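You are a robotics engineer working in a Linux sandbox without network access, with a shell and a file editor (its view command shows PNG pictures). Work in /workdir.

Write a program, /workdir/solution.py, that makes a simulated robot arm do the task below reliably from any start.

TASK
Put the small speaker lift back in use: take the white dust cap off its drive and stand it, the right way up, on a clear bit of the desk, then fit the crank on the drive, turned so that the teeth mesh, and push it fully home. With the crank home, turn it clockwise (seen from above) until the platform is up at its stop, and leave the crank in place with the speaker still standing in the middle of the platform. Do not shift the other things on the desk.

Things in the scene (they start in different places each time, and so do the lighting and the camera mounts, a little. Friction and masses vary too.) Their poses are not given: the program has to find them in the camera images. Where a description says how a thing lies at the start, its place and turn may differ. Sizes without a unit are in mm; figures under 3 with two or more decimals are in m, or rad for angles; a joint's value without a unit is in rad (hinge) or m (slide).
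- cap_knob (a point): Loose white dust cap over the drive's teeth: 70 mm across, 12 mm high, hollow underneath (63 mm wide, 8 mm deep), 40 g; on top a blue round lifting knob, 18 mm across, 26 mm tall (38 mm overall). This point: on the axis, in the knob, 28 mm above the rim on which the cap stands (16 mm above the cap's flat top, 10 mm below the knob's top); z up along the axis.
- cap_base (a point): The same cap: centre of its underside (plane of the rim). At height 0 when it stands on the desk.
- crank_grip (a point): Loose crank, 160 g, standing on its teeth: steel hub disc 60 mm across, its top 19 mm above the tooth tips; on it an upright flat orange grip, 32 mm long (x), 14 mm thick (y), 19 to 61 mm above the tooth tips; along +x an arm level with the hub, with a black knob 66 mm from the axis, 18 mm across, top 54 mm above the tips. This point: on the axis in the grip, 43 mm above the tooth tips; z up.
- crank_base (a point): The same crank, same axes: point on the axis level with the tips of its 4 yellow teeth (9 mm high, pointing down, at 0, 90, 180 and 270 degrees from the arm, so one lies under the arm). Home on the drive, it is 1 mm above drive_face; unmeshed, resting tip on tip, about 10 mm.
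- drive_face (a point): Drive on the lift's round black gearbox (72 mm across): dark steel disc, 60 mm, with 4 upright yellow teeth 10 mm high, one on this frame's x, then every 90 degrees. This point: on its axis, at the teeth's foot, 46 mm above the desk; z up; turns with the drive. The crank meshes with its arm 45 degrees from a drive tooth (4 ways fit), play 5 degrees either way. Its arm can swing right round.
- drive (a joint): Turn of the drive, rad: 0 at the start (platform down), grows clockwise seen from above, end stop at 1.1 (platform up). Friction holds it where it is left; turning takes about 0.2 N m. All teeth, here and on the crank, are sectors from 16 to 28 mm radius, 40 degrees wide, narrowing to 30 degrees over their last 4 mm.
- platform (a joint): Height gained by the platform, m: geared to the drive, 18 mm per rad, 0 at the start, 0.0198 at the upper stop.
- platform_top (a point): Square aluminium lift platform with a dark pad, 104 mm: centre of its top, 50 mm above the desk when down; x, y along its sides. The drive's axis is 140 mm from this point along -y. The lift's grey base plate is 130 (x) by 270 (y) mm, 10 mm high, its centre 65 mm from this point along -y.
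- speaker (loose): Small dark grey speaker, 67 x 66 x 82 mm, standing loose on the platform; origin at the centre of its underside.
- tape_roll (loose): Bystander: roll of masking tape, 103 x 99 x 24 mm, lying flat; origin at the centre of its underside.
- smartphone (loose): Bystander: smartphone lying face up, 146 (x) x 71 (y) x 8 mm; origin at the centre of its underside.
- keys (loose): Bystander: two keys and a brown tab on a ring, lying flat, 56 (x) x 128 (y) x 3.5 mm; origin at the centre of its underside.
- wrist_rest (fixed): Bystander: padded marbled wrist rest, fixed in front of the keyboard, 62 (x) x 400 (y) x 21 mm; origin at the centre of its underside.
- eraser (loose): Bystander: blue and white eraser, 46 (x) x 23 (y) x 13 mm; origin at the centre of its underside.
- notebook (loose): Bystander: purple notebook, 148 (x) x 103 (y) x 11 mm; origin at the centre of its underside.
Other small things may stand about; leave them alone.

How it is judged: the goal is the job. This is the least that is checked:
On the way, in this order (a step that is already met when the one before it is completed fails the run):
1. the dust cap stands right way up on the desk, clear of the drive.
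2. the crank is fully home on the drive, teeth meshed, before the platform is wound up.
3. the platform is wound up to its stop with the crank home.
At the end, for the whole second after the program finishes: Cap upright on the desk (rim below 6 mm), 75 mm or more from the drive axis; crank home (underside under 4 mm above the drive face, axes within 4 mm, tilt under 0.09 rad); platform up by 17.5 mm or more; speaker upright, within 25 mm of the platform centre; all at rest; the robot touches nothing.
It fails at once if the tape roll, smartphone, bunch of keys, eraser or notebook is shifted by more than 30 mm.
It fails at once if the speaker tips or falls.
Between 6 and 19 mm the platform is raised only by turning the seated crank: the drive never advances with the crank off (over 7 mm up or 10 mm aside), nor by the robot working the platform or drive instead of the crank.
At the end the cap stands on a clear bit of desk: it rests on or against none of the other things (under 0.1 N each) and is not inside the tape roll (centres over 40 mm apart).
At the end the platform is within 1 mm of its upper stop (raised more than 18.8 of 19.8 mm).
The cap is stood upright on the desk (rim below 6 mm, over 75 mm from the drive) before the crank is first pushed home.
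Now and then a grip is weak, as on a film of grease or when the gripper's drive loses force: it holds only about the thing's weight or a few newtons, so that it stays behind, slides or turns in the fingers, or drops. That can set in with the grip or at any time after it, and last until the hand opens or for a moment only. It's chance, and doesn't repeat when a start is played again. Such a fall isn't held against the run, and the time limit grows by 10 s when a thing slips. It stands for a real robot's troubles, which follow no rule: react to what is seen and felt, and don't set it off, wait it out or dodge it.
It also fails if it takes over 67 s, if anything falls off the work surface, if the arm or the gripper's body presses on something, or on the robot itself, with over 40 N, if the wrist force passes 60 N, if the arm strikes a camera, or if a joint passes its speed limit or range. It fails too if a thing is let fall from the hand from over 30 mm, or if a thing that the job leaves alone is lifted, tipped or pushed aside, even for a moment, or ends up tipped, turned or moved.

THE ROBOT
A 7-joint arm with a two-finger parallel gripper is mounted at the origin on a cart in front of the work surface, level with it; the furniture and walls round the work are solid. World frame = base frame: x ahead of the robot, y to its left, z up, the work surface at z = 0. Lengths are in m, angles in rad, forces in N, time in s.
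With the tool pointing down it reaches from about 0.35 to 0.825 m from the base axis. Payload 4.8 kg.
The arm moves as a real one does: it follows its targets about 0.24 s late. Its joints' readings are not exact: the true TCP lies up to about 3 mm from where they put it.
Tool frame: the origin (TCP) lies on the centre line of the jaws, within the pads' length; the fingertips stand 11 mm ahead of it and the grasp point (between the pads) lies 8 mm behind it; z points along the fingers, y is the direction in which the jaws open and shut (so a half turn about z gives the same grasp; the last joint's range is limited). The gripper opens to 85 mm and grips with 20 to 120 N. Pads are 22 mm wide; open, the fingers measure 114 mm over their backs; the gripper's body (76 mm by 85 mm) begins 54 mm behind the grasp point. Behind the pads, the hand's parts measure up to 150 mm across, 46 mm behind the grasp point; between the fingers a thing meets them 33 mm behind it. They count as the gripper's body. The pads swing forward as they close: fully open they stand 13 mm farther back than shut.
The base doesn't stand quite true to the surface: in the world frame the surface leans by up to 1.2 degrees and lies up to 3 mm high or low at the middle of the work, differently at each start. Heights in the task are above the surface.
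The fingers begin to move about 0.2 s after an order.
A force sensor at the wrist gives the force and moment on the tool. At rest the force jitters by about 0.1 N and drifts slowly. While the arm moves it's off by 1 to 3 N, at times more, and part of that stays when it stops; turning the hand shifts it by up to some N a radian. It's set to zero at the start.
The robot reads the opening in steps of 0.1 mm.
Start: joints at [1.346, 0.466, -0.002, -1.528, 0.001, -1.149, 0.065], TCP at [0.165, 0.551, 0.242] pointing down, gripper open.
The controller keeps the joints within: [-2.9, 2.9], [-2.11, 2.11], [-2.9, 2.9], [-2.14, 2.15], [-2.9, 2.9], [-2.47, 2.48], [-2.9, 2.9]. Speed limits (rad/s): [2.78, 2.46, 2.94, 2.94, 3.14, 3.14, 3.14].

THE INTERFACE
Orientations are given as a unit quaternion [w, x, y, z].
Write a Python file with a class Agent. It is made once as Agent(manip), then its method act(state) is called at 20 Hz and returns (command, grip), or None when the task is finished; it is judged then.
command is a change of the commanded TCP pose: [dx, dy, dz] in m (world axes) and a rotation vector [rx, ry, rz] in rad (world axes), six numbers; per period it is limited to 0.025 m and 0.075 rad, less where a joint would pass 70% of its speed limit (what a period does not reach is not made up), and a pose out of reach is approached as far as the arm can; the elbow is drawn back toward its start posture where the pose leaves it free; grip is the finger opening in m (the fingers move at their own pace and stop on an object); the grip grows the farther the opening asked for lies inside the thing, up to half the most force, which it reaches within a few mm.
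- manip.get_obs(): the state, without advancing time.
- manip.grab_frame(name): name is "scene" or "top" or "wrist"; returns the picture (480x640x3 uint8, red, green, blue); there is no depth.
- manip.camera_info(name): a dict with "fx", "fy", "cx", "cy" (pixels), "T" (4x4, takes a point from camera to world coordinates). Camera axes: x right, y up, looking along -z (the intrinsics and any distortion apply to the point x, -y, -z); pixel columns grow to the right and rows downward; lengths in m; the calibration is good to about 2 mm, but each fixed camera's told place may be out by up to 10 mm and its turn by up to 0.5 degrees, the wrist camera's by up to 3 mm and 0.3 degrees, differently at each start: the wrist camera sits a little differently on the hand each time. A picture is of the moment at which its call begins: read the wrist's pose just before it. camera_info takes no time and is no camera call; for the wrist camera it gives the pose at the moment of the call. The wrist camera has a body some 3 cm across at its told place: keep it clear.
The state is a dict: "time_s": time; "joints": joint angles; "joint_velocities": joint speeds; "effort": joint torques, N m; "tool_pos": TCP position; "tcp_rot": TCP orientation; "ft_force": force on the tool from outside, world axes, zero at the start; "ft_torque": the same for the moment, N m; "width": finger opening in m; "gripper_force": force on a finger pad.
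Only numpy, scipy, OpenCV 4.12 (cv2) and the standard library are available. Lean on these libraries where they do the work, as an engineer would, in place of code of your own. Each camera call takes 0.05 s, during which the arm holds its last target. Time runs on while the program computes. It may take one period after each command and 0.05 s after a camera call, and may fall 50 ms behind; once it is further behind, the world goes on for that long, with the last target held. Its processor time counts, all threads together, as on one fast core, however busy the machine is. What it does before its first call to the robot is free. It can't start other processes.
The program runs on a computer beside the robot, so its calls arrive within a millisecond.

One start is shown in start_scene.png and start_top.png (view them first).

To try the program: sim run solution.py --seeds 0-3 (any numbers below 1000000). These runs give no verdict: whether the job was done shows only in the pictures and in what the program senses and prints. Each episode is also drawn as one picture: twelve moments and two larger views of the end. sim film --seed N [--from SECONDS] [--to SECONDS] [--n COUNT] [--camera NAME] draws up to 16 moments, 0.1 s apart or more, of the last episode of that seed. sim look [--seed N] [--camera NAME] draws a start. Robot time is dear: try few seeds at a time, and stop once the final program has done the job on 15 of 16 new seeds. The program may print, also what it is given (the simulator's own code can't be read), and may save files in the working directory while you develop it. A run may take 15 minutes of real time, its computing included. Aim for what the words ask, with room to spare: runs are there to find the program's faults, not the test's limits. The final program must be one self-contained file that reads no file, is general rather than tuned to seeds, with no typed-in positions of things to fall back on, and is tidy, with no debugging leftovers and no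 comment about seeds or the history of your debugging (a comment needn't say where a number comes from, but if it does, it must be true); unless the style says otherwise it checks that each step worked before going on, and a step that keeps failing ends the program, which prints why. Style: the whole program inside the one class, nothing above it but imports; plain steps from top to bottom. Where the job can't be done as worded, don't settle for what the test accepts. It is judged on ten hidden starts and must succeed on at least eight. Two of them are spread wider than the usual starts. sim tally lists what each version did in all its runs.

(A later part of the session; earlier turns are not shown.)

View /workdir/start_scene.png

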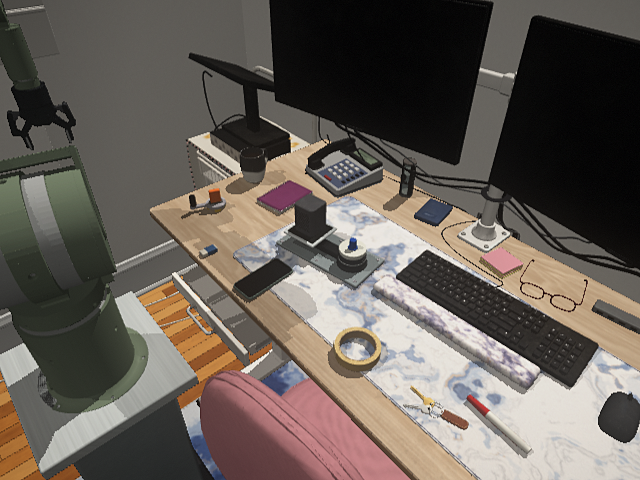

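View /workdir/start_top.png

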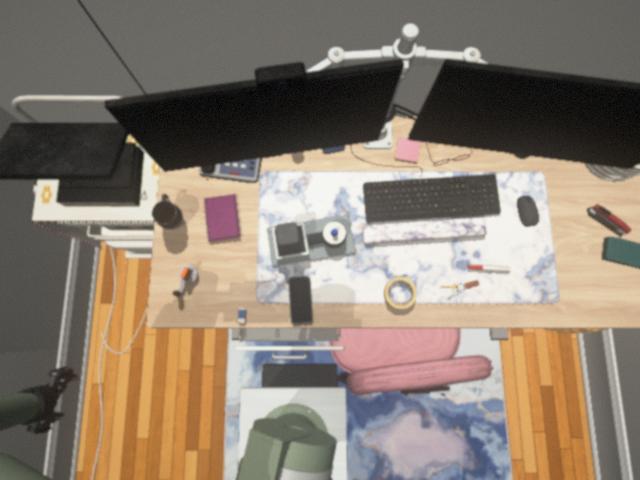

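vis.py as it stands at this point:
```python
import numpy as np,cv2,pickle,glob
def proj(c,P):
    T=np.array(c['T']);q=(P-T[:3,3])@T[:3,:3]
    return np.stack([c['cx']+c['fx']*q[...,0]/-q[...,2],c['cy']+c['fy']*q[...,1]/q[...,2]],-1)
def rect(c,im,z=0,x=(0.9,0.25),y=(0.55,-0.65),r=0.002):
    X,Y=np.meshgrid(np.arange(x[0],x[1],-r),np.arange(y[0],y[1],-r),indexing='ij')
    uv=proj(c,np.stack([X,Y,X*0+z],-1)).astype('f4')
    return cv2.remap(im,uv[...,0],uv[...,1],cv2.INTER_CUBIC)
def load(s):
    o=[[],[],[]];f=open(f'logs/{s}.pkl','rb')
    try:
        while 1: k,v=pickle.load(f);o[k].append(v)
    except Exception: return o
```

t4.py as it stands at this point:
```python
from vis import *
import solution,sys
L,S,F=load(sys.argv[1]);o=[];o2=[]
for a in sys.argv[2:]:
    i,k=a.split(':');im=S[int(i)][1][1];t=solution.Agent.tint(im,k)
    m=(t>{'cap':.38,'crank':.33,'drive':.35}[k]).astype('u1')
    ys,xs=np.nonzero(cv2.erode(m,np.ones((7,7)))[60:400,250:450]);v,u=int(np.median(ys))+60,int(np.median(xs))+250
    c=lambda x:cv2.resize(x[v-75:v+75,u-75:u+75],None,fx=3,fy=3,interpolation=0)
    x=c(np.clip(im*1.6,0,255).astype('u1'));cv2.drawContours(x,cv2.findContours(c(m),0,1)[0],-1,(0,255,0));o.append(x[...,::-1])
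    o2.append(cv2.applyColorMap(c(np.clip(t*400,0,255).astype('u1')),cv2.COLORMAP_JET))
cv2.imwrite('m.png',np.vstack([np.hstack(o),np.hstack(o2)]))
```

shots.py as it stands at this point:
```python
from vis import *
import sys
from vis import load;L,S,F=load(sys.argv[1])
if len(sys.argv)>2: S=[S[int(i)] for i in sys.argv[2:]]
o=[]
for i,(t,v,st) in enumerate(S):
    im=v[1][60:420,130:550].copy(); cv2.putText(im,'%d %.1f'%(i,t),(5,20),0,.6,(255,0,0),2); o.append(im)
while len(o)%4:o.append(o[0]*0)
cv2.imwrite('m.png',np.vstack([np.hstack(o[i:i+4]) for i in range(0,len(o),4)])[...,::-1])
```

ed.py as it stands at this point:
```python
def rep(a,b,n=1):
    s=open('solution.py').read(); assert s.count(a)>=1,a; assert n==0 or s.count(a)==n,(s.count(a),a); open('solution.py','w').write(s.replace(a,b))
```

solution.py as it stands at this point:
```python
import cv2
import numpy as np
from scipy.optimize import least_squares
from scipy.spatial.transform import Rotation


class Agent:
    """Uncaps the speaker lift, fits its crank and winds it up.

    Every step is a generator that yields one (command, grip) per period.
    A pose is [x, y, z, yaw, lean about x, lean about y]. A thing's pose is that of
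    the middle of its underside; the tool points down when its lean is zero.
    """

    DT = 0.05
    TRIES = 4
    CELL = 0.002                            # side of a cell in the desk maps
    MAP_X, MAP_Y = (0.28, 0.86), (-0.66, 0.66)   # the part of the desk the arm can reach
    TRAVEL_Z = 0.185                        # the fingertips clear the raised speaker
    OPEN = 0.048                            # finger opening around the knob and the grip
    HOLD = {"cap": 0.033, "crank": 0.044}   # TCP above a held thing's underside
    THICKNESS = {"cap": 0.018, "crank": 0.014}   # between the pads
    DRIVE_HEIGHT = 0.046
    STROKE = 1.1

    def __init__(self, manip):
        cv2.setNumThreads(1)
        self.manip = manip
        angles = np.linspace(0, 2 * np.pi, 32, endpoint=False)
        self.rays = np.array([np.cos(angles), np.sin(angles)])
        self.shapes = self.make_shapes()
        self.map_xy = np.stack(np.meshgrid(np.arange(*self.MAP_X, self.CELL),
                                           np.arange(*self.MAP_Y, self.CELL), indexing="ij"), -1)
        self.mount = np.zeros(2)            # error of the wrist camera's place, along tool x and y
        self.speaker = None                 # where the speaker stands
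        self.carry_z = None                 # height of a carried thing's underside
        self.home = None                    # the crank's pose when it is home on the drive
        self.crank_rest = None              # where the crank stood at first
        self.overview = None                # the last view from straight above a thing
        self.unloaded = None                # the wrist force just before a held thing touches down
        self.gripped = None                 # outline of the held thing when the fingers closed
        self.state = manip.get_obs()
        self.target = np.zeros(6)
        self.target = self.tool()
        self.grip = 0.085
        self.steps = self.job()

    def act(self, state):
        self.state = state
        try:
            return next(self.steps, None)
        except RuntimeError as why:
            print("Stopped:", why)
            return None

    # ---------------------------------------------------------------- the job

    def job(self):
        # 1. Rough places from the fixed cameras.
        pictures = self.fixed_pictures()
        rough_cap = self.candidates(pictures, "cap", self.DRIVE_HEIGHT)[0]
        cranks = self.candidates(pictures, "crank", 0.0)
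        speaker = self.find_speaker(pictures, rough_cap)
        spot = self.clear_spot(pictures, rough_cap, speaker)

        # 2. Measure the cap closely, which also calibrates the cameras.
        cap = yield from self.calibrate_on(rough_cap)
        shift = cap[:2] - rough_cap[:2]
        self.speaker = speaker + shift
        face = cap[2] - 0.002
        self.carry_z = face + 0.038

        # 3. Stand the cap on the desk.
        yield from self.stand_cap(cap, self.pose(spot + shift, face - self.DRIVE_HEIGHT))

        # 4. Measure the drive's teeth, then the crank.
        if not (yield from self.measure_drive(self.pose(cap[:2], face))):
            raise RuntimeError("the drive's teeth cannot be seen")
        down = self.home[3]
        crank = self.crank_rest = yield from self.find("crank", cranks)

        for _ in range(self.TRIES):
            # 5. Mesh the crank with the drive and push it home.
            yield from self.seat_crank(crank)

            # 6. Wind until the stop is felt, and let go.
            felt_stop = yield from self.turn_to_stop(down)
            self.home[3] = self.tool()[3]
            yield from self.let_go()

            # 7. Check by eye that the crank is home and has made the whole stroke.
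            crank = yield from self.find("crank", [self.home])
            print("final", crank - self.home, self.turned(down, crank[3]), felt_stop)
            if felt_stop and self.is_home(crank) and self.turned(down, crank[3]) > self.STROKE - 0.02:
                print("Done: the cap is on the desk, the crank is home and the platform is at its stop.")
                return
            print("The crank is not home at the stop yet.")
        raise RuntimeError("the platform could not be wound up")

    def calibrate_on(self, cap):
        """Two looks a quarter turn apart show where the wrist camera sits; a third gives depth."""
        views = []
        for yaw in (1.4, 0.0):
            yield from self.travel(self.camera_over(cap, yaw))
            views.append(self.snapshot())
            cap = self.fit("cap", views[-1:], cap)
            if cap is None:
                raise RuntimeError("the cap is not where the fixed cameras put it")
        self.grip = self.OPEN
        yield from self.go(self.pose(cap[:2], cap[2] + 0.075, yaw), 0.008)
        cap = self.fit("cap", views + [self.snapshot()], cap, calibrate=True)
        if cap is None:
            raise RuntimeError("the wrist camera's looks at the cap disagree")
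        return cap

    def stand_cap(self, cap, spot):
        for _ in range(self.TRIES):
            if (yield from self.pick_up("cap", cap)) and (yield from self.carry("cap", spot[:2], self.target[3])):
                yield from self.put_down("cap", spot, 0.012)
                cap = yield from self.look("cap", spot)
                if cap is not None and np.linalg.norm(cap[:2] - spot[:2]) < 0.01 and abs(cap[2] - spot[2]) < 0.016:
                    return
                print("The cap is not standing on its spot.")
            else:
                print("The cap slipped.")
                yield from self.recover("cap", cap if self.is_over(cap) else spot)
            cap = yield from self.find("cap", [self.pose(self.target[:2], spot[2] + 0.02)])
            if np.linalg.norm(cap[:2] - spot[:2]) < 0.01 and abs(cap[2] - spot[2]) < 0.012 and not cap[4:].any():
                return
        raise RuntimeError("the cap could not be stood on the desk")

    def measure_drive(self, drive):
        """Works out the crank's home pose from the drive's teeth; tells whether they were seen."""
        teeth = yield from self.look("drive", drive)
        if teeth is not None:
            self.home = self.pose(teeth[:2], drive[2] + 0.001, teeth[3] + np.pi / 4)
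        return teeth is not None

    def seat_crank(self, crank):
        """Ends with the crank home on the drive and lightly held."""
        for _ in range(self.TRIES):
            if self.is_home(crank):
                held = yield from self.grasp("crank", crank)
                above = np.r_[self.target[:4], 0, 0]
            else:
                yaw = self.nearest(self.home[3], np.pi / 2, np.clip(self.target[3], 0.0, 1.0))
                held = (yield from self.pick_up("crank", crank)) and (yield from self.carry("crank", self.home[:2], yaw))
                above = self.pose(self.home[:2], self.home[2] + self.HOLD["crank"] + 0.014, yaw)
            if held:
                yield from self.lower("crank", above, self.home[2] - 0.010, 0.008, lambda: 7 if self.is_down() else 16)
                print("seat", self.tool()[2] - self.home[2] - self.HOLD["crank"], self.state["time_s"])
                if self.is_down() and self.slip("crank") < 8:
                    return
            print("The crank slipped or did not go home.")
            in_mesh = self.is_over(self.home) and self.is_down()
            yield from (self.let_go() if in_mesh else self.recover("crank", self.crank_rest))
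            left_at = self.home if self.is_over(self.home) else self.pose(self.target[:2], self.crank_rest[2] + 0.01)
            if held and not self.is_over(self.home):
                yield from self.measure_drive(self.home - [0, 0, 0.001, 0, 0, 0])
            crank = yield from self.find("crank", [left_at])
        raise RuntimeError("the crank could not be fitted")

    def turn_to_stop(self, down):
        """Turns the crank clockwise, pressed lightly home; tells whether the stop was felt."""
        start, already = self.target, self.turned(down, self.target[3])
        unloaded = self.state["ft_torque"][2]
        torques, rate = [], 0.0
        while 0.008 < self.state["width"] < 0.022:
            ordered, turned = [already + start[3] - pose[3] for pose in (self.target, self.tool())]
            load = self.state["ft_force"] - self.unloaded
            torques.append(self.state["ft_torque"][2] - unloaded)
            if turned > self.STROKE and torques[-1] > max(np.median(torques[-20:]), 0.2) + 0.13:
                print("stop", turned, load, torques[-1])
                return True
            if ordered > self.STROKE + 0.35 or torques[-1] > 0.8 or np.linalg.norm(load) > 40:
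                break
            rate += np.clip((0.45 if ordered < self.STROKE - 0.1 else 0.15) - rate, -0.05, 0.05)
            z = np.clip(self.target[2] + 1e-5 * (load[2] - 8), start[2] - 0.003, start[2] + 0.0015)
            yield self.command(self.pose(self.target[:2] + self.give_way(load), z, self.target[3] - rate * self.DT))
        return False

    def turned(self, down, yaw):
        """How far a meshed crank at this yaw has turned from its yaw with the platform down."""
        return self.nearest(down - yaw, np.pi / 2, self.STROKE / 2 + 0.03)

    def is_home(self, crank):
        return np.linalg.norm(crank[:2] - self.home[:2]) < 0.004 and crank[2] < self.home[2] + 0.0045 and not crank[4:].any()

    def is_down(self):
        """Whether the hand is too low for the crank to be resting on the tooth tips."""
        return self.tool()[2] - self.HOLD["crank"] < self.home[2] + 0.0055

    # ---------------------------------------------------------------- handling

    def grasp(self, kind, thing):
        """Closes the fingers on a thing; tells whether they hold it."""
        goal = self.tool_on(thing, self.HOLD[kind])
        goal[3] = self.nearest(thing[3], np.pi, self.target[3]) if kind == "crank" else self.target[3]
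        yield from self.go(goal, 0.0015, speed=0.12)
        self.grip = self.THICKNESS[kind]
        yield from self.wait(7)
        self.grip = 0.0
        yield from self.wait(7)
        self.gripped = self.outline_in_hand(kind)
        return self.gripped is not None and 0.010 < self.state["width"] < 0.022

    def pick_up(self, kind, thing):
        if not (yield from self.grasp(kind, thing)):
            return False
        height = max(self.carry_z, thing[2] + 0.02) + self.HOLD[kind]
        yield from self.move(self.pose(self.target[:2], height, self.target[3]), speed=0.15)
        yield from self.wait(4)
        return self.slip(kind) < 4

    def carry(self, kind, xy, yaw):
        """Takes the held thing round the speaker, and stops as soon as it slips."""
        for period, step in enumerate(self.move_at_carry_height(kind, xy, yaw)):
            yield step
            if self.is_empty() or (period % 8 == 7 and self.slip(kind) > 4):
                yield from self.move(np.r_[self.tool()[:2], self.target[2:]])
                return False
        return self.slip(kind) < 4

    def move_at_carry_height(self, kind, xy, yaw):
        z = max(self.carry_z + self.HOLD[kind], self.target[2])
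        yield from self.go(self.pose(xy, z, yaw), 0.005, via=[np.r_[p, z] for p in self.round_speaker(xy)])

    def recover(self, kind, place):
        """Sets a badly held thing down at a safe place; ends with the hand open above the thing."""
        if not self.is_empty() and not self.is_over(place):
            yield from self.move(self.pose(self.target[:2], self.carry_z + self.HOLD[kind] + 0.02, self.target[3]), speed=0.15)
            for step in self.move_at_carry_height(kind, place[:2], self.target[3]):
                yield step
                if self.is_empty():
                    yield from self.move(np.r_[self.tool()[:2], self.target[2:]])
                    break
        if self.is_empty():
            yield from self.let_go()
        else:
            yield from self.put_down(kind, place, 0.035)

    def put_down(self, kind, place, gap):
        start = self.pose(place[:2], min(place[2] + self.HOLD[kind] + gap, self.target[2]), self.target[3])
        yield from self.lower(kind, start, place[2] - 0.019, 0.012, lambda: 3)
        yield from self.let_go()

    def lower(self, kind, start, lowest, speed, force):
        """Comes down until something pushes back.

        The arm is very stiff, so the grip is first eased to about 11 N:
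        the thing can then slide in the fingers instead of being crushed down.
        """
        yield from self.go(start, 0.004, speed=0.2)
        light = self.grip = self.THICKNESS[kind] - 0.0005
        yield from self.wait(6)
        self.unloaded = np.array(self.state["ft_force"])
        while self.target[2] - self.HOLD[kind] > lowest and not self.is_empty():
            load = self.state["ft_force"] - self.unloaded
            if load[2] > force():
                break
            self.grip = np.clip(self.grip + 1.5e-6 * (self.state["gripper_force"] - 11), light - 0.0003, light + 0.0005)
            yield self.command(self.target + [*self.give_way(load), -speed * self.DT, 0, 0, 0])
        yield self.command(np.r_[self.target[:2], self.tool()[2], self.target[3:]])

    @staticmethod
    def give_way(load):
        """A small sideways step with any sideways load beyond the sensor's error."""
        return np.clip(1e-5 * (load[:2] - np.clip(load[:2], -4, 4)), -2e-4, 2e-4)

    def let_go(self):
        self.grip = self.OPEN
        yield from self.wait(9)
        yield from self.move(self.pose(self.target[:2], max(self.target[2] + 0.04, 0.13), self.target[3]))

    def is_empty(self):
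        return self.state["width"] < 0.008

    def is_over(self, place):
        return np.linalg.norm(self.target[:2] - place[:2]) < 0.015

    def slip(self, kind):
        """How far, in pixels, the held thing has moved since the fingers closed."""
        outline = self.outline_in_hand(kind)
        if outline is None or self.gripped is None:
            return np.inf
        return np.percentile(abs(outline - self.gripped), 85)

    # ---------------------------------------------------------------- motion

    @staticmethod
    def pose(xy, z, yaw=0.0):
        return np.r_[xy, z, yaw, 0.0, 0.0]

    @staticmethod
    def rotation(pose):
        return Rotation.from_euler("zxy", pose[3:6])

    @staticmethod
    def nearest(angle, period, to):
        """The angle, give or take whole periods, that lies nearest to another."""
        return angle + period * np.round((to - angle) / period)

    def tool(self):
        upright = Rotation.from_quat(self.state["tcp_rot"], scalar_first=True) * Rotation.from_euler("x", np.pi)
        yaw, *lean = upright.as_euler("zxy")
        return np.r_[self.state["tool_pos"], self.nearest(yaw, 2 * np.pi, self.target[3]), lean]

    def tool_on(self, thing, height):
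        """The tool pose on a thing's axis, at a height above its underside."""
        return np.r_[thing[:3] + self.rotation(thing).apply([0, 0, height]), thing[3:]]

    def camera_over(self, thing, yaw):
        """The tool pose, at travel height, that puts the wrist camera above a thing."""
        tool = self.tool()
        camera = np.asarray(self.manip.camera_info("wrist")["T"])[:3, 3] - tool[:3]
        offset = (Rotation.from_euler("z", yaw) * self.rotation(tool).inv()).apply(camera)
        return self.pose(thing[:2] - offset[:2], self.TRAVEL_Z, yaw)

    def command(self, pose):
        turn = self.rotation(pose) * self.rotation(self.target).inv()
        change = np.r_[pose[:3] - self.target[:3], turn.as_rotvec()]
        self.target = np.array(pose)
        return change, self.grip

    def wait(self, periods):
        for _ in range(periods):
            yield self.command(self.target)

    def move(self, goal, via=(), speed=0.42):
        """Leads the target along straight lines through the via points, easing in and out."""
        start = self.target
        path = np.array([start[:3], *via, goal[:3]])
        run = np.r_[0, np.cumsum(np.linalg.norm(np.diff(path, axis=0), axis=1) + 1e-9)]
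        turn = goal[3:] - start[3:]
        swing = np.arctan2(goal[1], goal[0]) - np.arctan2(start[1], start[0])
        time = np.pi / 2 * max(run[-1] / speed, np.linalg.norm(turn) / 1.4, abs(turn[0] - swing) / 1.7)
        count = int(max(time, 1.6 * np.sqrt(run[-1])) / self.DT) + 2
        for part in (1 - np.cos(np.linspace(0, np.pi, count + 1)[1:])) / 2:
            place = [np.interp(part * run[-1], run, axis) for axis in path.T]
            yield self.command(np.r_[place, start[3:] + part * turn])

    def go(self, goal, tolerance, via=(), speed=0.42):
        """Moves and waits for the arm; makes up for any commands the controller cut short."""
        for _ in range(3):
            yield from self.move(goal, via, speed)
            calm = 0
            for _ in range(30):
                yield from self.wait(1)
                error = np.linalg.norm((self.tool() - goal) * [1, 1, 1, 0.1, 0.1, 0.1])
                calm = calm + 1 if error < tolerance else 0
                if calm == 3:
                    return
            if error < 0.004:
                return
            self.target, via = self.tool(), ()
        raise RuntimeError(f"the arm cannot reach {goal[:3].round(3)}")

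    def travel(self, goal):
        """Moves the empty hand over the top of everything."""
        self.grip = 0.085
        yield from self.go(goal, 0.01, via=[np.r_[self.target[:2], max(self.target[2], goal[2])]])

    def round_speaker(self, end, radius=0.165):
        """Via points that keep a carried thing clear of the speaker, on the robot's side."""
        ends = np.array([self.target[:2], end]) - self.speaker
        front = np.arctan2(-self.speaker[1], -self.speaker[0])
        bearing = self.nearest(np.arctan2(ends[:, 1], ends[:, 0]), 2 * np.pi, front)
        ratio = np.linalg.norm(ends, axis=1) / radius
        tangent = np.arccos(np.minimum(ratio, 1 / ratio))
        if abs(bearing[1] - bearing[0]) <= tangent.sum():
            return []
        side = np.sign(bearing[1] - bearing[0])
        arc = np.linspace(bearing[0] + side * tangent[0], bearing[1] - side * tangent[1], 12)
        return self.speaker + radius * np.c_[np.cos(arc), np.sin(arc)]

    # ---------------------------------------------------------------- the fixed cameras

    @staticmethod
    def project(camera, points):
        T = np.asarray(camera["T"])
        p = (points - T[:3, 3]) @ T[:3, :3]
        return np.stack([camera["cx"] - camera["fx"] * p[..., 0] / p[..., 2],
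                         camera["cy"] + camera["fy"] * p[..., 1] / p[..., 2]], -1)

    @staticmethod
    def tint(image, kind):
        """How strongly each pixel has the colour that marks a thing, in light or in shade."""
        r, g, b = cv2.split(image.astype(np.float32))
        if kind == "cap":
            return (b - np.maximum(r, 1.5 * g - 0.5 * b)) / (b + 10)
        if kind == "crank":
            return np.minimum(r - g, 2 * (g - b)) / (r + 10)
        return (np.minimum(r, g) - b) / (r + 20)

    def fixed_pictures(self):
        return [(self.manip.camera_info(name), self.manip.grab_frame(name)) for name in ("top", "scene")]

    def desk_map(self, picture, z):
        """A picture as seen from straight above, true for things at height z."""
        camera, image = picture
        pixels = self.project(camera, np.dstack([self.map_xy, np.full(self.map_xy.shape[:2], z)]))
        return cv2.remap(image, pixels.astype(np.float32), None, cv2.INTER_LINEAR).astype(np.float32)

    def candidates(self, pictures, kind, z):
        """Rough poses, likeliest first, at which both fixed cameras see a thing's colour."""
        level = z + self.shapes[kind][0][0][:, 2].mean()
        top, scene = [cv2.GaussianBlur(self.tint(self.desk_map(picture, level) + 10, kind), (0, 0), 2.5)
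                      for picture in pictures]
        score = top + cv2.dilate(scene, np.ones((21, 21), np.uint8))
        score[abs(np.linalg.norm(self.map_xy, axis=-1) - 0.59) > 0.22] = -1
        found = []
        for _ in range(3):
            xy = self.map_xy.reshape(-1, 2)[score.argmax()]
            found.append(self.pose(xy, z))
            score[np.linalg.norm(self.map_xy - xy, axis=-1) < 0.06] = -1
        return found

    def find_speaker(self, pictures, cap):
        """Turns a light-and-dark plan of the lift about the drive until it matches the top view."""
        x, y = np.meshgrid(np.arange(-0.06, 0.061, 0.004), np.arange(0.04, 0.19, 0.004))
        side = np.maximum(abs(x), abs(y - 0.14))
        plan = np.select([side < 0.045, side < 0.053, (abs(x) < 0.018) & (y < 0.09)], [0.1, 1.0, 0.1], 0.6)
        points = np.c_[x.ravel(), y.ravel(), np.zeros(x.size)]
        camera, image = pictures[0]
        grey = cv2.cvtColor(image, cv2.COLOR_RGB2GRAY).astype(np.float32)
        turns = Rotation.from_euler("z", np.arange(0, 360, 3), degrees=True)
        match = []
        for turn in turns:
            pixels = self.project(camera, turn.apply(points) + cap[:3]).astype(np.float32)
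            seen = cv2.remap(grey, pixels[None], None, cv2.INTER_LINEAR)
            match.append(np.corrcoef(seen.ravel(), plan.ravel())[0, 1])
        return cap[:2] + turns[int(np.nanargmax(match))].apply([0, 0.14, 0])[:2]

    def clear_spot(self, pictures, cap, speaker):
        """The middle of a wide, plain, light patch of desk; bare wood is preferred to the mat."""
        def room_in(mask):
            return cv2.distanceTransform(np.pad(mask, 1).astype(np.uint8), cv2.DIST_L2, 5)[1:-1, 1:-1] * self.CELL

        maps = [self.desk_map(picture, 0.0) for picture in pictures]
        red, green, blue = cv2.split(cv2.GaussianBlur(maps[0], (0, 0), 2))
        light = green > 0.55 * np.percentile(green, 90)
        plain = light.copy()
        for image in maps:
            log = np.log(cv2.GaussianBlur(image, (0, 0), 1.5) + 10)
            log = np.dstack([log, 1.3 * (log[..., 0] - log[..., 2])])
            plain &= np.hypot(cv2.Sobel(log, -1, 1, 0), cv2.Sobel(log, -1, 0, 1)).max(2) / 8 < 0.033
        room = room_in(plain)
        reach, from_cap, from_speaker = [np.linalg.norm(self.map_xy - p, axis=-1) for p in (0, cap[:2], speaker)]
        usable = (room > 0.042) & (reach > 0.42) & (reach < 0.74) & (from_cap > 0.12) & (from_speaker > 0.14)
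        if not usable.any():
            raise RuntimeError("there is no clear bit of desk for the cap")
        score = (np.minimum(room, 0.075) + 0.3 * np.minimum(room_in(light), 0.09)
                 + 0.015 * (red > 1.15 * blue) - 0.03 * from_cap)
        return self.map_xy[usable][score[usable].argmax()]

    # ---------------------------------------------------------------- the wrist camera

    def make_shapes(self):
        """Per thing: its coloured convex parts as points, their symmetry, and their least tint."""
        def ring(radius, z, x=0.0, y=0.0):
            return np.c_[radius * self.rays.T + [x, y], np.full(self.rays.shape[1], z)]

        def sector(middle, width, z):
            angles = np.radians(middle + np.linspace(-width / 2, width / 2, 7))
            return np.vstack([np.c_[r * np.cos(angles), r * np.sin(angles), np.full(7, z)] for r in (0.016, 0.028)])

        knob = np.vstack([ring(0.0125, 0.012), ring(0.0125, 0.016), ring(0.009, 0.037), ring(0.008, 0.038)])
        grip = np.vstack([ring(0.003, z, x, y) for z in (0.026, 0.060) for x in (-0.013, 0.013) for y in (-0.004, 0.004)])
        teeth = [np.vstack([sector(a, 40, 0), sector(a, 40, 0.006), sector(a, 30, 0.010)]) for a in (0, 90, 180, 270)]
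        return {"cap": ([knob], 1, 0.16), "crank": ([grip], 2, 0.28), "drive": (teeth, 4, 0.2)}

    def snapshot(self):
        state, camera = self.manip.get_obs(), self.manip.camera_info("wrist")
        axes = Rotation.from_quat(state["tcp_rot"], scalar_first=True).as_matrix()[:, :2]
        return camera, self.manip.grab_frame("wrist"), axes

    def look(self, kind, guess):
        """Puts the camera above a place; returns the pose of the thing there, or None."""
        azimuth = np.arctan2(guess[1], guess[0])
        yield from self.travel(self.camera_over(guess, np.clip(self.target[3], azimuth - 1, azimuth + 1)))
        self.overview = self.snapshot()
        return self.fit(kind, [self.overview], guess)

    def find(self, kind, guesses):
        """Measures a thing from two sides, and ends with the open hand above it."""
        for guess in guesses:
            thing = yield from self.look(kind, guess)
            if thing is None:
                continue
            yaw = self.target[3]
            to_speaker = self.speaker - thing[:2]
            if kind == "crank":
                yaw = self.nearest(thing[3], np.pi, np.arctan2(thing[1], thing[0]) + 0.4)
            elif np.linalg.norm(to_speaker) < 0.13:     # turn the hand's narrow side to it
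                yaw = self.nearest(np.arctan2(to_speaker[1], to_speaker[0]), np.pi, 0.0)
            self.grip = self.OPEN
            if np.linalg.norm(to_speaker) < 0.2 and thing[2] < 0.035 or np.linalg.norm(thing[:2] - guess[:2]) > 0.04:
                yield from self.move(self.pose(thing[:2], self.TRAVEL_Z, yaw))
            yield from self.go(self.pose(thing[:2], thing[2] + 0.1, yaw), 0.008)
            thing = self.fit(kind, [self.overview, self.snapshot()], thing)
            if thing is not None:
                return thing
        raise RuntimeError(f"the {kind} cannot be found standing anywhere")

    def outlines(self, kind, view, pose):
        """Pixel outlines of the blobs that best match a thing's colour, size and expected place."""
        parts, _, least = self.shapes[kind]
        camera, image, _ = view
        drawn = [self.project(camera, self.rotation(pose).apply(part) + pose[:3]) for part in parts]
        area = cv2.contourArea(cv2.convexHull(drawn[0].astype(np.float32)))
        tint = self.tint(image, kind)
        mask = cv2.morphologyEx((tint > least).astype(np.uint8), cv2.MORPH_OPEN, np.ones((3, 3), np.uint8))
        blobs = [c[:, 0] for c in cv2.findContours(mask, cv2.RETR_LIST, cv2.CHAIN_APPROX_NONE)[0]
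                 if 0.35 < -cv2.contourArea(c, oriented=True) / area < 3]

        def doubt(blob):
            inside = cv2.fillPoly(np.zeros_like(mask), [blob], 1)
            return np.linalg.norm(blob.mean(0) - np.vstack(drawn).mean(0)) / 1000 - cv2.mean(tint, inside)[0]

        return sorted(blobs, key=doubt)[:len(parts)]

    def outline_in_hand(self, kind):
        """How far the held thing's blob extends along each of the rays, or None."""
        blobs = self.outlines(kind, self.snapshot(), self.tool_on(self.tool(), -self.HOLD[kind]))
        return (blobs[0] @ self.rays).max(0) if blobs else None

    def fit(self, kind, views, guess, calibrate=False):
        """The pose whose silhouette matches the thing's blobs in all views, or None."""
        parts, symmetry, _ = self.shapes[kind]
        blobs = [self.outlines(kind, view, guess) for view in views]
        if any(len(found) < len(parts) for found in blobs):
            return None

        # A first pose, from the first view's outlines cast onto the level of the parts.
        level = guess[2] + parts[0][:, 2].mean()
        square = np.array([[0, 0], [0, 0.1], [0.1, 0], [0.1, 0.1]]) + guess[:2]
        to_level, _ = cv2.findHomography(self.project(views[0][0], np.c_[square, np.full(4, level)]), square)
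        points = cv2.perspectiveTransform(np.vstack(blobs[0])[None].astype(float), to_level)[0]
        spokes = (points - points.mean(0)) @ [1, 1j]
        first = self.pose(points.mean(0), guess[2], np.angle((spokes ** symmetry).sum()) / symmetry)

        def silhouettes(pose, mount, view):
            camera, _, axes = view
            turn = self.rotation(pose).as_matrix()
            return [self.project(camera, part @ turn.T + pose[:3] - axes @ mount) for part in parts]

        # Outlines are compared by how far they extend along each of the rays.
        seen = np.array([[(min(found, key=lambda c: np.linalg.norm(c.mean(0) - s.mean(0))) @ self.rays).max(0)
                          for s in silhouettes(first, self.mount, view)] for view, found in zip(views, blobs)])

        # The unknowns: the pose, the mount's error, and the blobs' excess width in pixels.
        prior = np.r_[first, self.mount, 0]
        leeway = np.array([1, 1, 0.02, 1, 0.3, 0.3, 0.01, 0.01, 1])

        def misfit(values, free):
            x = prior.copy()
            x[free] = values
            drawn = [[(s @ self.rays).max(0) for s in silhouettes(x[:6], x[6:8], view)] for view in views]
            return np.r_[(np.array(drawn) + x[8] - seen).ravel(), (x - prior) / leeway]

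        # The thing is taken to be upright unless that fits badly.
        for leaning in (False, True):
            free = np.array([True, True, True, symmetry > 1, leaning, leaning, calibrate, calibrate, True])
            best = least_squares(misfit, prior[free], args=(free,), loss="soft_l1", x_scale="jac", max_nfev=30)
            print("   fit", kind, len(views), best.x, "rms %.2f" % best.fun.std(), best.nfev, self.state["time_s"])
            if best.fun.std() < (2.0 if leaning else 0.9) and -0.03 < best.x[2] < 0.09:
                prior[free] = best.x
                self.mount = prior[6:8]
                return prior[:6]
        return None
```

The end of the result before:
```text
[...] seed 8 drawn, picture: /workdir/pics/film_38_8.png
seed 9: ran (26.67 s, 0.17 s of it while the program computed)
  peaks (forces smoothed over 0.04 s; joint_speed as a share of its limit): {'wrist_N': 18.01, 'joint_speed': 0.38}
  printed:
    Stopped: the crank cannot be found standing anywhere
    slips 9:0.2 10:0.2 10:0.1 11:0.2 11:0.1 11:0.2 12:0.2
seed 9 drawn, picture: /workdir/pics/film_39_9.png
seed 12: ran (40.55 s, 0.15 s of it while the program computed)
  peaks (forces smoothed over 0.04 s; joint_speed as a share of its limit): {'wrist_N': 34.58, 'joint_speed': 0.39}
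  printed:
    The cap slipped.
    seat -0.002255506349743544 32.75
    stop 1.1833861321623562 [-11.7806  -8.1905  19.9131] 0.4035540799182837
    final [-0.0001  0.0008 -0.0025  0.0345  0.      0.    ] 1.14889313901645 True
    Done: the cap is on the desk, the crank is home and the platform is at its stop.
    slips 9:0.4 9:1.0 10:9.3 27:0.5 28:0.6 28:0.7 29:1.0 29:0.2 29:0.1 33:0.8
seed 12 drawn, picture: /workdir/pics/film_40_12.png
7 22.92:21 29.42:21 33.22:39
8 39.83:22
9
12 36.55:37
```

```bash
cd /workdir; cat > t5.py <<'E'
from vis import *
import solution,sys,os
np.set_printoptions(precision=3,suppress=True,linewidth=200)
class M:
    def get_obs(s): return dict(tool_pos=np.zeros(3),tcp_rot=[0,1,0,0])
a=solution.Agent(M())
E
python3 - <<'E'
from t5 import *
for s in (8,9):
    L,S,F=load(s);print(a.candidates(F[0],'crank',0.),[(i,round(x[0],1)) for i,x in enumerate(S)])
E
python3 t4.py 9 13:crank 14:crank; cp m.png m2.png; python3 shots.py 8 12 13 14 15 16 17 18 19
```

View /workdir/m.png

View /workdir/m2.png

```text
[array([0.538, 0.292, 0.   , 0.   , 0.   , 0.   ]), array([ 0.46 , -0.526,  0.   ,  0.   ,  0.   ,  0.   ]), array([0.698, 0.388, 0.   , 0.   , 0.   , 0.   ])] [(0, 3.7), (1, 5.6), (2, 6.5), (3, 8.5), (4, 9.2), (5, 9.7), (6, 10.1), (7, 10.6), (8, 11.0), (9, 11.5), (10, 11.6), (11, 16.4), (12, 18.0), (13, 19.8), (14, 23.2), (15, 27.0), (16, 30.5), (17, 32.8), (18, 34.0), (19, 34.4), (20, 34.9), (21, 35.3), (22, 35.8), (23, 36.2), (24, 36.7), (25, 36.8), (26, 39.7), (27, 45.5), (28, 46.4)]
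[array([0.464, 0.334, 0.   , 0.   , 0.   , 0.   ]), array([0.436, 0.388, 0.   , 0.   , 0.   , 0.   ]), array([ 0.424, -0.512,  0.   ,  0.   ,  0.   ,  0.   ])] [(0, 4.0), (1, 5.8), (2, 6.8), (3, 8.5), (4, 9.2), (5, 9.6), (6, 10.1), (7, 10.5), (8, 11.0), (9, 11.4), (10, 11.8), (11, 16.8), (12, 18.6), (13, 20.9), (14, 21.6), (15, 25.3)]
numpy/_core/fromnumeric.py:3860: RuntimeWarning: Mean of empty slice.
  return _methods._mean(a, axis=axis, dtype=dtype,
numpy/_core/_methods.py:144: RuntimeWarning: invalid value encountered in scalar divide
  ret = ret.dtype.type(ret / rcount)
Traceback (most recent call last):
  File "/workdir/t4.py", line 7, in <module>
    ys,xs=np.nonzero(cv2.erode(m,np.ones((7,7)))[60:400,250:450]);v,u=int(np.median(ys))+60,int(np.median(xs))+250
                                                                      ~~~^^^^^^^^^^^^^^^
ValueError: cannot convert float NaN to integer
```

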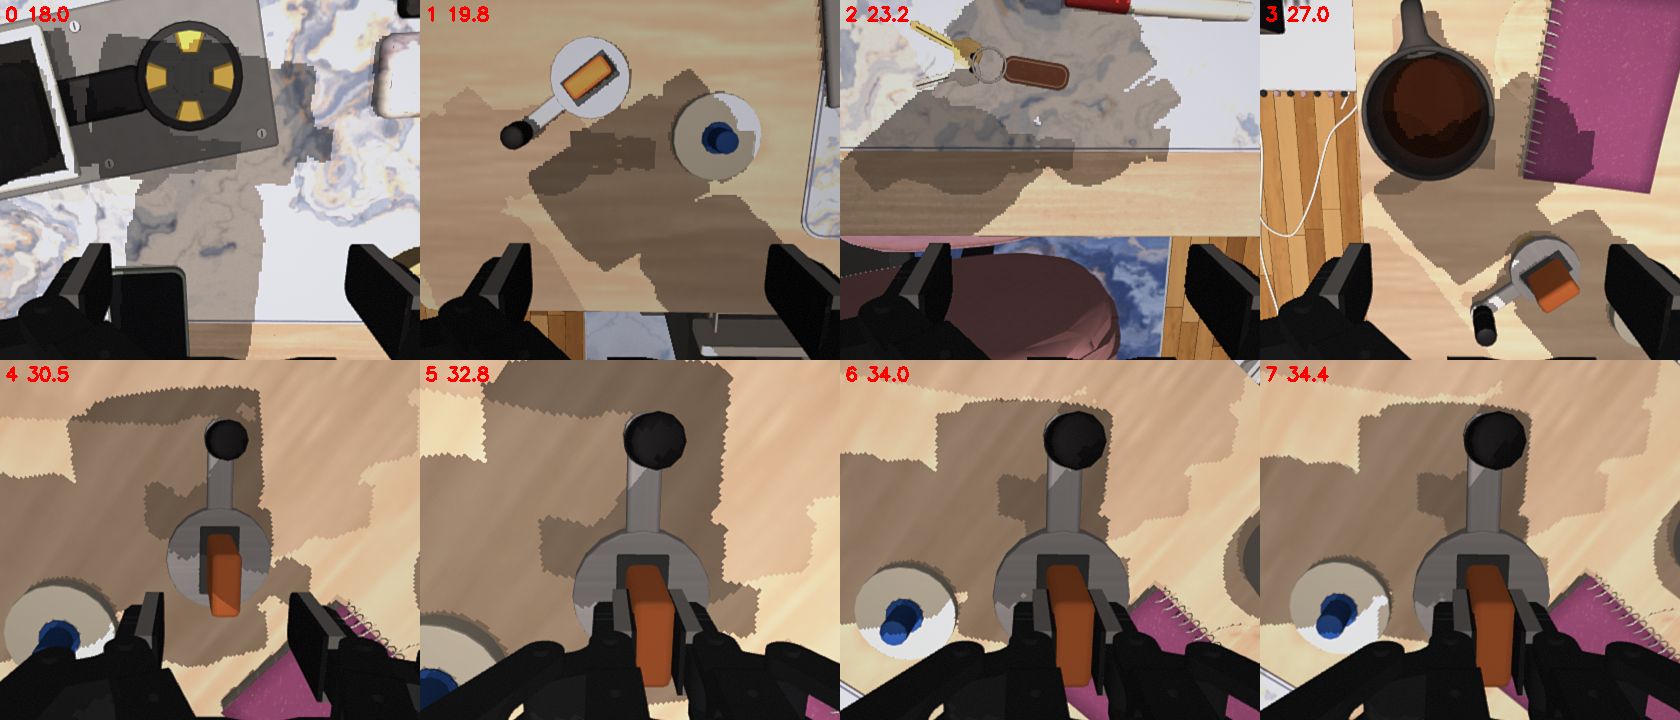

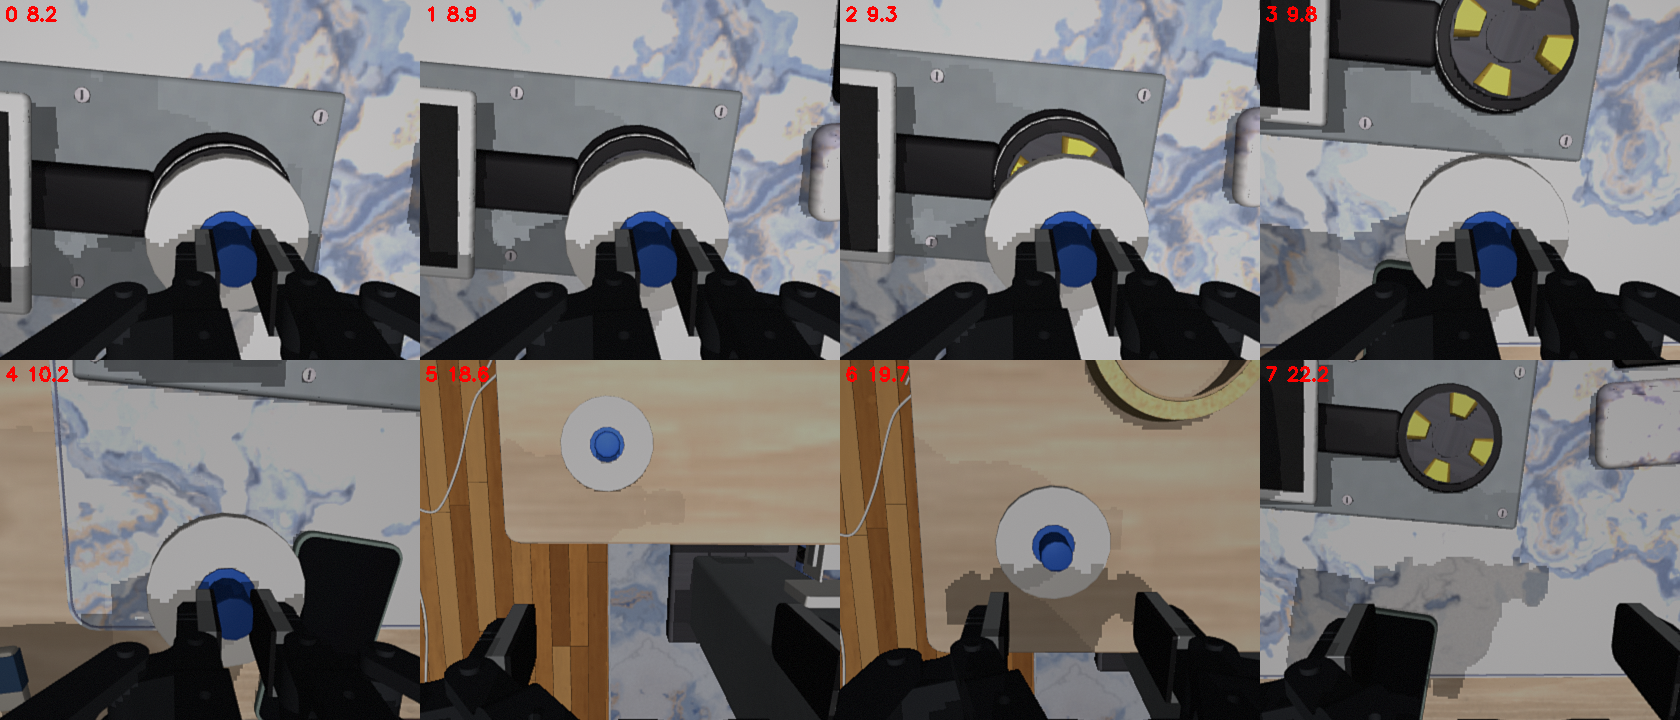

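```bash
cd /workdir; python3 - <<'E'
from t5 import *
o=[]
for s in (1,2,3,5,6,7,8,9,10,12):
    L,S,F=load(s)
    V=[x for x in S if x[2]['width']>.08 and x[0]>17]
    # first crank overview
    c=a.candidates(F[0],'crank',0.)[0]
    x=[x for x in V if np.linalg.norm(np.array(x[1][0]['T'])[:2,3]-c[:2])<.03][0]
    u,v=proj(x[1][0],np.r_[c[:2],.06]).astype(int);im=x[1][1][v-70:v+70,u-70:u+70]
    f=im.astype('f4');sat=(f[...,0]-f[...,2])/(f[...,0]+10);k=np.unravel_index(cv2.blur(sat,(17,17)).argmax(),sat.shape)
    print(s,im[k],'%.2f %.2f'%(sat[k],a.tint(im,'crank')[k]),'bg',im[3,3],im[-3,-3],'%.2f %.2f'%(np.percentile(sat,85),np.percentile(a.tint(im,'crank'),85)))
    R=lambda q:cv2.resize(q,None,fx=1.4,fy=1.4)
    o.append(np.vstack([R(im[...,::-1])]+[R(cv2.applyColorMap(np.clip(t*k,0,255).astype('u1'),cv2.COLORMAP_JET)) for t,k in ((sat,300),(a.tint(im,'crank'),400))]))
cv2.imwrite('m.png',np.hstack(o))
E
```

View /workdir/m.png

```text
1 [206 114  69] 0.63 0.42 bg [168 143 118] [168 141 116] 0.30 0.16
2 [176  93  46] 0.70 0.45 bg [135 115  96] [142 122 105] 0.26 0.13
3 [104  53  27] 0.68 0.45 bg [90 87 87] [72 75 83] 0.04 0.02
5 [233 161  86] 0.60 0.30 bg [235 236 240] [242 226 189] 0.26 0.13
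6 [165 122  59] 0.61 0.25 bg [165 164 164] [174 173 173] 0.01 0.00
7 [127  68  35] 0.67 0.43 bg [135 144 169] [94 81 68] 0.04 0.02
8 [176 133  64] 0.60 0.23 bg [176 154 124] [108  90  73] 0.31 0.16
9 [165 121  72] 0.53 0.25 bg [155 135 113] [161 139 118] 0.25 0.13
10 [187  99  53] 0.68 0.45 bg [171 164 156] [152 152 153] 0.09 0.05
12 [235 170  89] 0.60 0.27 bg [238 236 238] [130 115  99] 0.21 0.10
```

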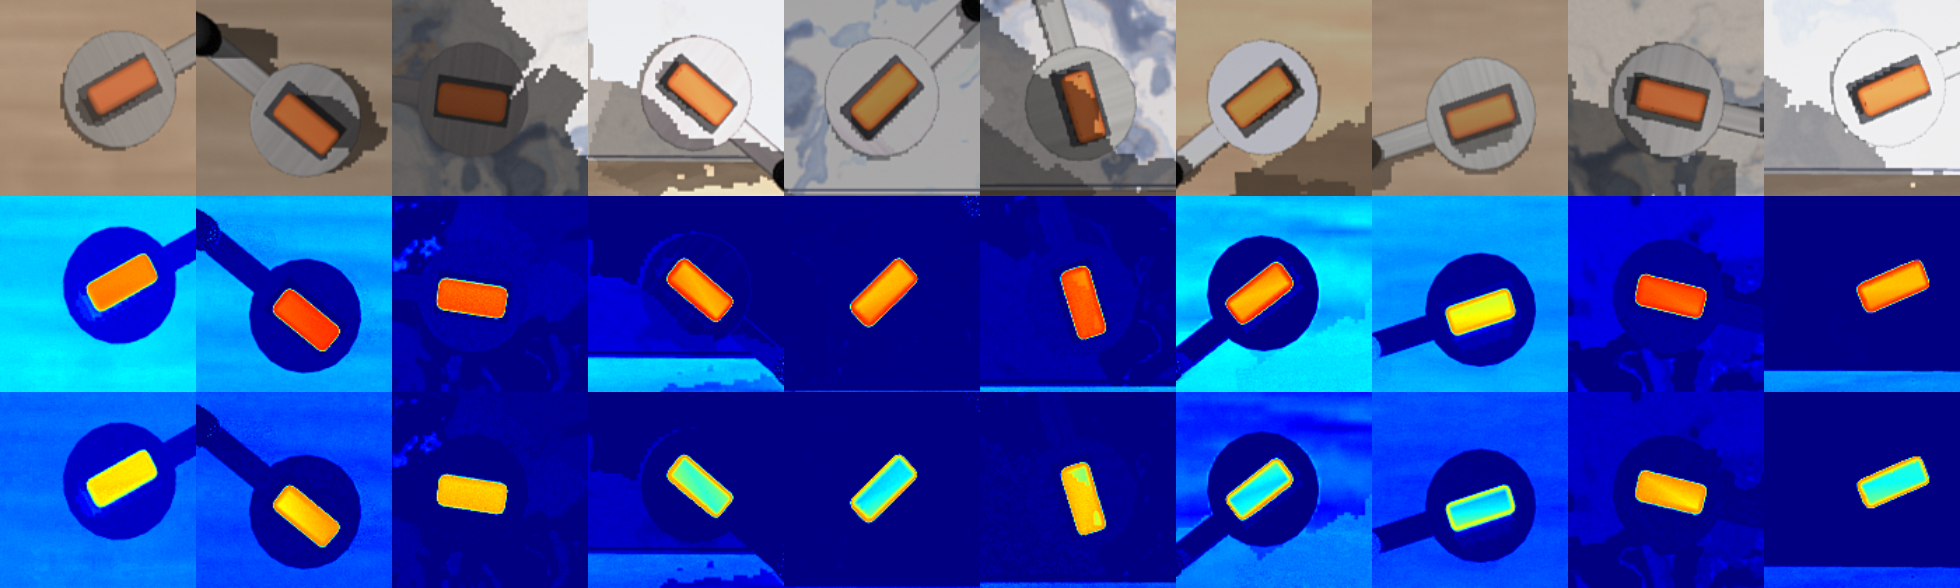

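```bash
cd /workdir; python3 - <<'E'
from ed import rep
rep('return np.minimum(r - g, 2 * (g - b)) / (r + 10)','return np.minimum(r - b, 3 * np.minimum(r - g, g - b)) / (r + 10)')
rep('2, 0.28)','2, 0.38)')
rep('''        top, scene = [cv2.GaussianBlur(self.tint(self.desk_map(picture, level) + 10, kind), (0, 0), 2.5)
                      for picture in pictures]
''','''        tints = [np.maximum(self.tint(self.desk_map(picture, level) + 10, kind), 0) for picture in pictures]
        top, scene = [cv2.GaussianBlur(tint, (0, 0), 2.5) - 0.5 * cv2.GaussianBlur(tint, (0, 0), 12) for tint in tints]
''')
rep('''    def outlines(self, kind, view, pose):''','''    def outlines(self, kind, view, pose, strictness=1.0):''')
rep('(tint > least)','(tint > least * strictness)')
rep('''        """The pose whose silhouette matches the thing's blobs in all views, or None."""
        parts, symmetry, _ = self.shapes[kind]
        blobs = [self.outlines(kind, view, guess) for view in views]
        if any(len(found) < len(parts) for found in blobs):
            return None
''','''        """The thing's pose in the views, or None. It is taken to lean only if upright fits badly."""
        for leaning in (False, True):
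            for strictness in (1.0, 0.75, 1.25):
                blobs = [self.outlines(kind, view, guess, strictness) for view in views]
                if any(len(found) < len(self.shapes[kind][0]) for found in blobs):
                    continue
                pose, mount, error = self.match(kind, views, blobs, guess, leaning, calibrate)
                print("   fit", kind, len(views), strictness, pose, mount, "rms %.2f" % error, self.state["time_s"])
                if error < (2.0 if leaning else 0.9) and -0.03 < pose[2] < 0.09:
                    self.mount = mount
                    return pose
        return None

    def match(self, kind, views, blobs, guess, leaning, calibrate):
        """Fits the thing's silhouette to the blobs; returns pose, mount error and misfit in pixels."""
        parts, symmetry, _ = self.shapes[kind]
''')
s=open('solution.py').read()
a=s.index('        def misfit')
s=s[:a]+'''        free = np.array([True, True, True, symmetry > 1, leaning, leaning, calibrate, calibrate, True])
        x = prior.copy()

        def misfit(values):
            x[free] = values
            drawn = [[(s @ self.rays).max(0) for s in silhouettes(x[:6], x[6:8], view)] for view in views]
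            return np.r_[(np.array(drawn) + x[8] - seen).ravel(), (x - prior) / leeway]

        best = least_squares(misfit, prior[free], loss="soft_l1", x_scale="jac", max_nfev=30)
        x[free] = best.x
        return x[:6], x[6:8], best.fun.std()
'''
s=s.replace('0.01, 0.01, 1])\n\n        free','0.01, 0.01, 1])\n        free')
open('solution.py','w').write(s)
E
cat > t6.py <<'E'
from t5 import *
import io,contextlib
from scipy.spatial.transform import Rotation as R
for s in sys.argv[1:]:
    L,S,F=load(s);p=F[0]
    out=[]
    for kind,z in (('cap',.046),('crank',0)):
        level=z+a.shapes[kind][0][0][:,2].mean()
        T=[np.maximum(a.tint(a.desk_map(q,level)+10,kind),0) for q in p]
        t,sc=[cv2.GaussianBlur(x,(0,0),2.5)-.5*cv2.GaussianBlur(x,(0,0),12) for x in T];sc=t+cv2.dilate(sc,np.ones((21,21)))
        out+=['(%.2f %.2f) %.2f'%(*c[:2],sc[int(round((c[0]-.28)/.002)),int(round((c[1]+.66)/.002))]) for c in a.candidates(p,kind,z)[:2]]
    print(s,*out)
    c=a.candidates(p,'crank',0)[0];a.mount=np.zeros(2);o=[]
    for t,v,st in S:
        a.state=st
        if t>17 and st['width']>.04 and np.linalg.norm(st['tool_pos'][:2]-c[:2])<.1:
            for k in (.75,1,1.25):
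                b=a.outlines('crank',v,c,k); o.append('%.2f'%a.match('crank',[v],[b],c,False,False)[2] if b else '--')
            o.append('|')
    print('    rms',*o)
    for k in (.75,1,1.25):
        ref=None;o=[]
        for t,v,st in S:
            if t>20 and .01<st['width']<.0142:
                a.state=st;a.target=np.zeros(6);b=a.outlines('crank',v,a.tool_on(a.tool(),-.044),k)
                if not b:o.append('--');continue
                e=(b[0]@a.rays).max(0);ref=e if ref is None else ref;o.append('%.1f'%np.percentile(abs(e-ref),85))
        print('    hand',k,*o)
E
python3 t6.py 1 2 3 4 5 6 7 8 9 10 11 12
```

```text
1 (0.58 -0.09) 1.00 (0.36 0.07) 0.32 (0.44 0.32) 1.03 (0.48 -0.48) 0.72
    rms 0.25 0.20 0.20 | 0.32 0.38 0.33 |
    hand 0.75 0.0 0.4 0.4 0.6 0.8 0.8 0.9 0.9 0.9 1.0 1.0
    hand 1 0.0 0.4 0.5 0.2 0.7 0.7 0.9 0.6 0.6 0.8 0.8
    hand 1.25 0.0 0.4 0.6 0.6 0.9 1.0 0.8 0.8 0.7 0.8 0.8
2 (0.65 -0.10) 1.03 (0.36 0.09) 0.36 (0.55 0.25) 0.96 (0.55 0.31) 0.64
    rms 0.20 0.26 0.26 | 0.18 0.24 0.22 |
    hand 0.75 0.0 0.6 0.6 1.0 1.0 1.2 0.8 0.9 1.3 1.2
    hand 1 0.0 0.2 0.1 0.7 0.8 0.8 0.7 0.8 1.4 1.2
    hand 1.25 0.0 0.7 0.3 0.6 0.8 0.8 0.8 0.8 1.4 1.2
3 (0.62 -0.13) 0.96 (0.80 0.13) 0.31 (0.51 -0.33) 1.14 (0.45 -0.50) 0.62
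    rms 0.21 0.19 0.17 | 0.42 0.37 0.30 |
    hand 0.75 0.0 0.1 0.2 0.2 0.2 0.7 1.0 1.0 0.8 0.5 0.8
    hand 1 0.0 0.0 0.0 0.7 0.7 0.6 0.7 0.6 0.6 0.6 0.5
    hand 1.25 0.0 0.3 0.3 0.6 0.2 0.6 0.6 0.6 0.3 0.7 0.7
4 (0.60 -0.10) 0.94 (0.80 0.14) 0.40 (0.50 0.36) 0.97 (0.42 -0.49) 0.66
    rms 0.23 0.25 0.23 | 0.31 0.27 1.29 |
    hand 0.75 0.0 1.0 0.7
    hand 1 0.0 1.0 0.7
    hand 1.25 0.0 8.0 7.4
5 (0.52 0.06) 1.04 (0.80 0.13) 0.41 (0.44 -0.20) 1.03 (0.41 -0.49) 0.67
    rms 0.16 0.25 0.24 | 0.28 0.31 0.26 |
    hand 0.75 0.0 0.9 0.7 0.6 0.6 0.6 0.7 1.2
    hand 1 0.0 0.6 0.6 0.6 0.6 0.4 0.7 0.6
    hand 1.25 0.0 0.9 0.7 0.5 0.4 0.3 1.1 1.2
6 (0.62 -0.11) 0.83 (0.66 -0.06) 0.47 (0.46 -0.40) 0.90 (0.45 -0.56) 0.58
    rms 0.25 0.22 0.20 | 0.28 0.28 0.24 |
    hand 0.75 0.0 1.0 1.0 1.0 0.6 0.6 0.6 1.3 1.3
    hand 1 0.0 0.8 0.7 0.6 0.6 0.6 0.3 1.2 1.3
    hand 1.25 0.0 0.7 0.7 0.4 0.4 0.3 0.3 1.2 1.2
7 (0.63 -0.03) 1.03 (0.45 -0.33) 0.30 (0.46 -0.27) 1.04 (0.45 -0.53) 0.60
    rms 0.20 0.19 0.23 | 0.37 0.34 0.37 |
    hand 0.75 0.0 0.8 0.8 1.4 1.7 1.7 1.0
    hand 1 0.0 0.6 0.7 0.8 0.8 0.8 0.3
    hand 1.25 0.0 0.4 0.4 0.8 0.8 0.5 0.6
8 (0.62 -0.08) 0.90 (0.80 0.13) 0.35 (0.54 0.29) 0.99 (0.46 -0.53) 0.64
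    rms 0.27 0.29 0.29 | 2.28 0.23 0.22 |
    hand 0.75 0.0 20.5 20.2 13.6 20.5 20.8 20.5 20.7 20.4 20.6
    hand 1 0.0 0.9 0.8 0.7 1.5 1.4 1.4 1.5 1.4 1.0
    hand 1.25 0.0 0.8 0.3 0.1 0.8 0.9 0.9 0.9 0.9 0.8
9 (0.70 -0.11) 0.99 (0.36 0.08) 0.35 (0.47 0.34) 1.00 (0.42 0.30) 0.65
    rms 0.27 0.21 0.19 | 0.27 0.66 0.76 |
    hand 0.75
    hand 1
    hand 1.25
10 (0.66 -0.11) 0.80 (0.70 -0.07) 0.44 (0.52 -0.37) 0.96 (0.49 -0.53) 0.64
    rms 0.22 0.20 0.16 | 0.23 0.31 0.30 |
    hand 0.75 0.0 0.0 0.2 0.4 0.4 0.4 0.4 0.9 1.0
    hand 1 0.0 0.3 0.3 0.3 0.4 0.4 0.4 0.9 0.9
    hand 1.25 0.0 0.3 0.4 0.3 0.3 0.4 0.5 0.9 1.0
11 (0.63 -0.06) 1.09 (0.79 0.15) 0.40 (0.50 -0.25) 1.15 (0.39 -0.53) 0.63
    rms 0.21 0.19 0.20 | 0.29 0.30 0.35 |
    hand 0.75 0.0 0.3 0.4
    hand 1 0.0 0.3 0.3
    hand 1.25 0.0 0.4 0.6
12 (0.65 -0.01) 0.93 (0.37 0.04) 0.39 (0.45 -0.23) 1.07 (0.47 -0.48) 0.69
    rms 0.24 0.21 0.21 | 0.23 0.27 0.35 |
    hand 0.75 0.0 1.0 1.0 1.2 1.1 0.2 0.3 0.9
    hand 1 0.0 0.7 0.7 0.8 1.0 0.0 0.2 0.7
    hand 1.25 0.0 0.3 0.3 0.7 1.0 0.0 0.0 0.8
```

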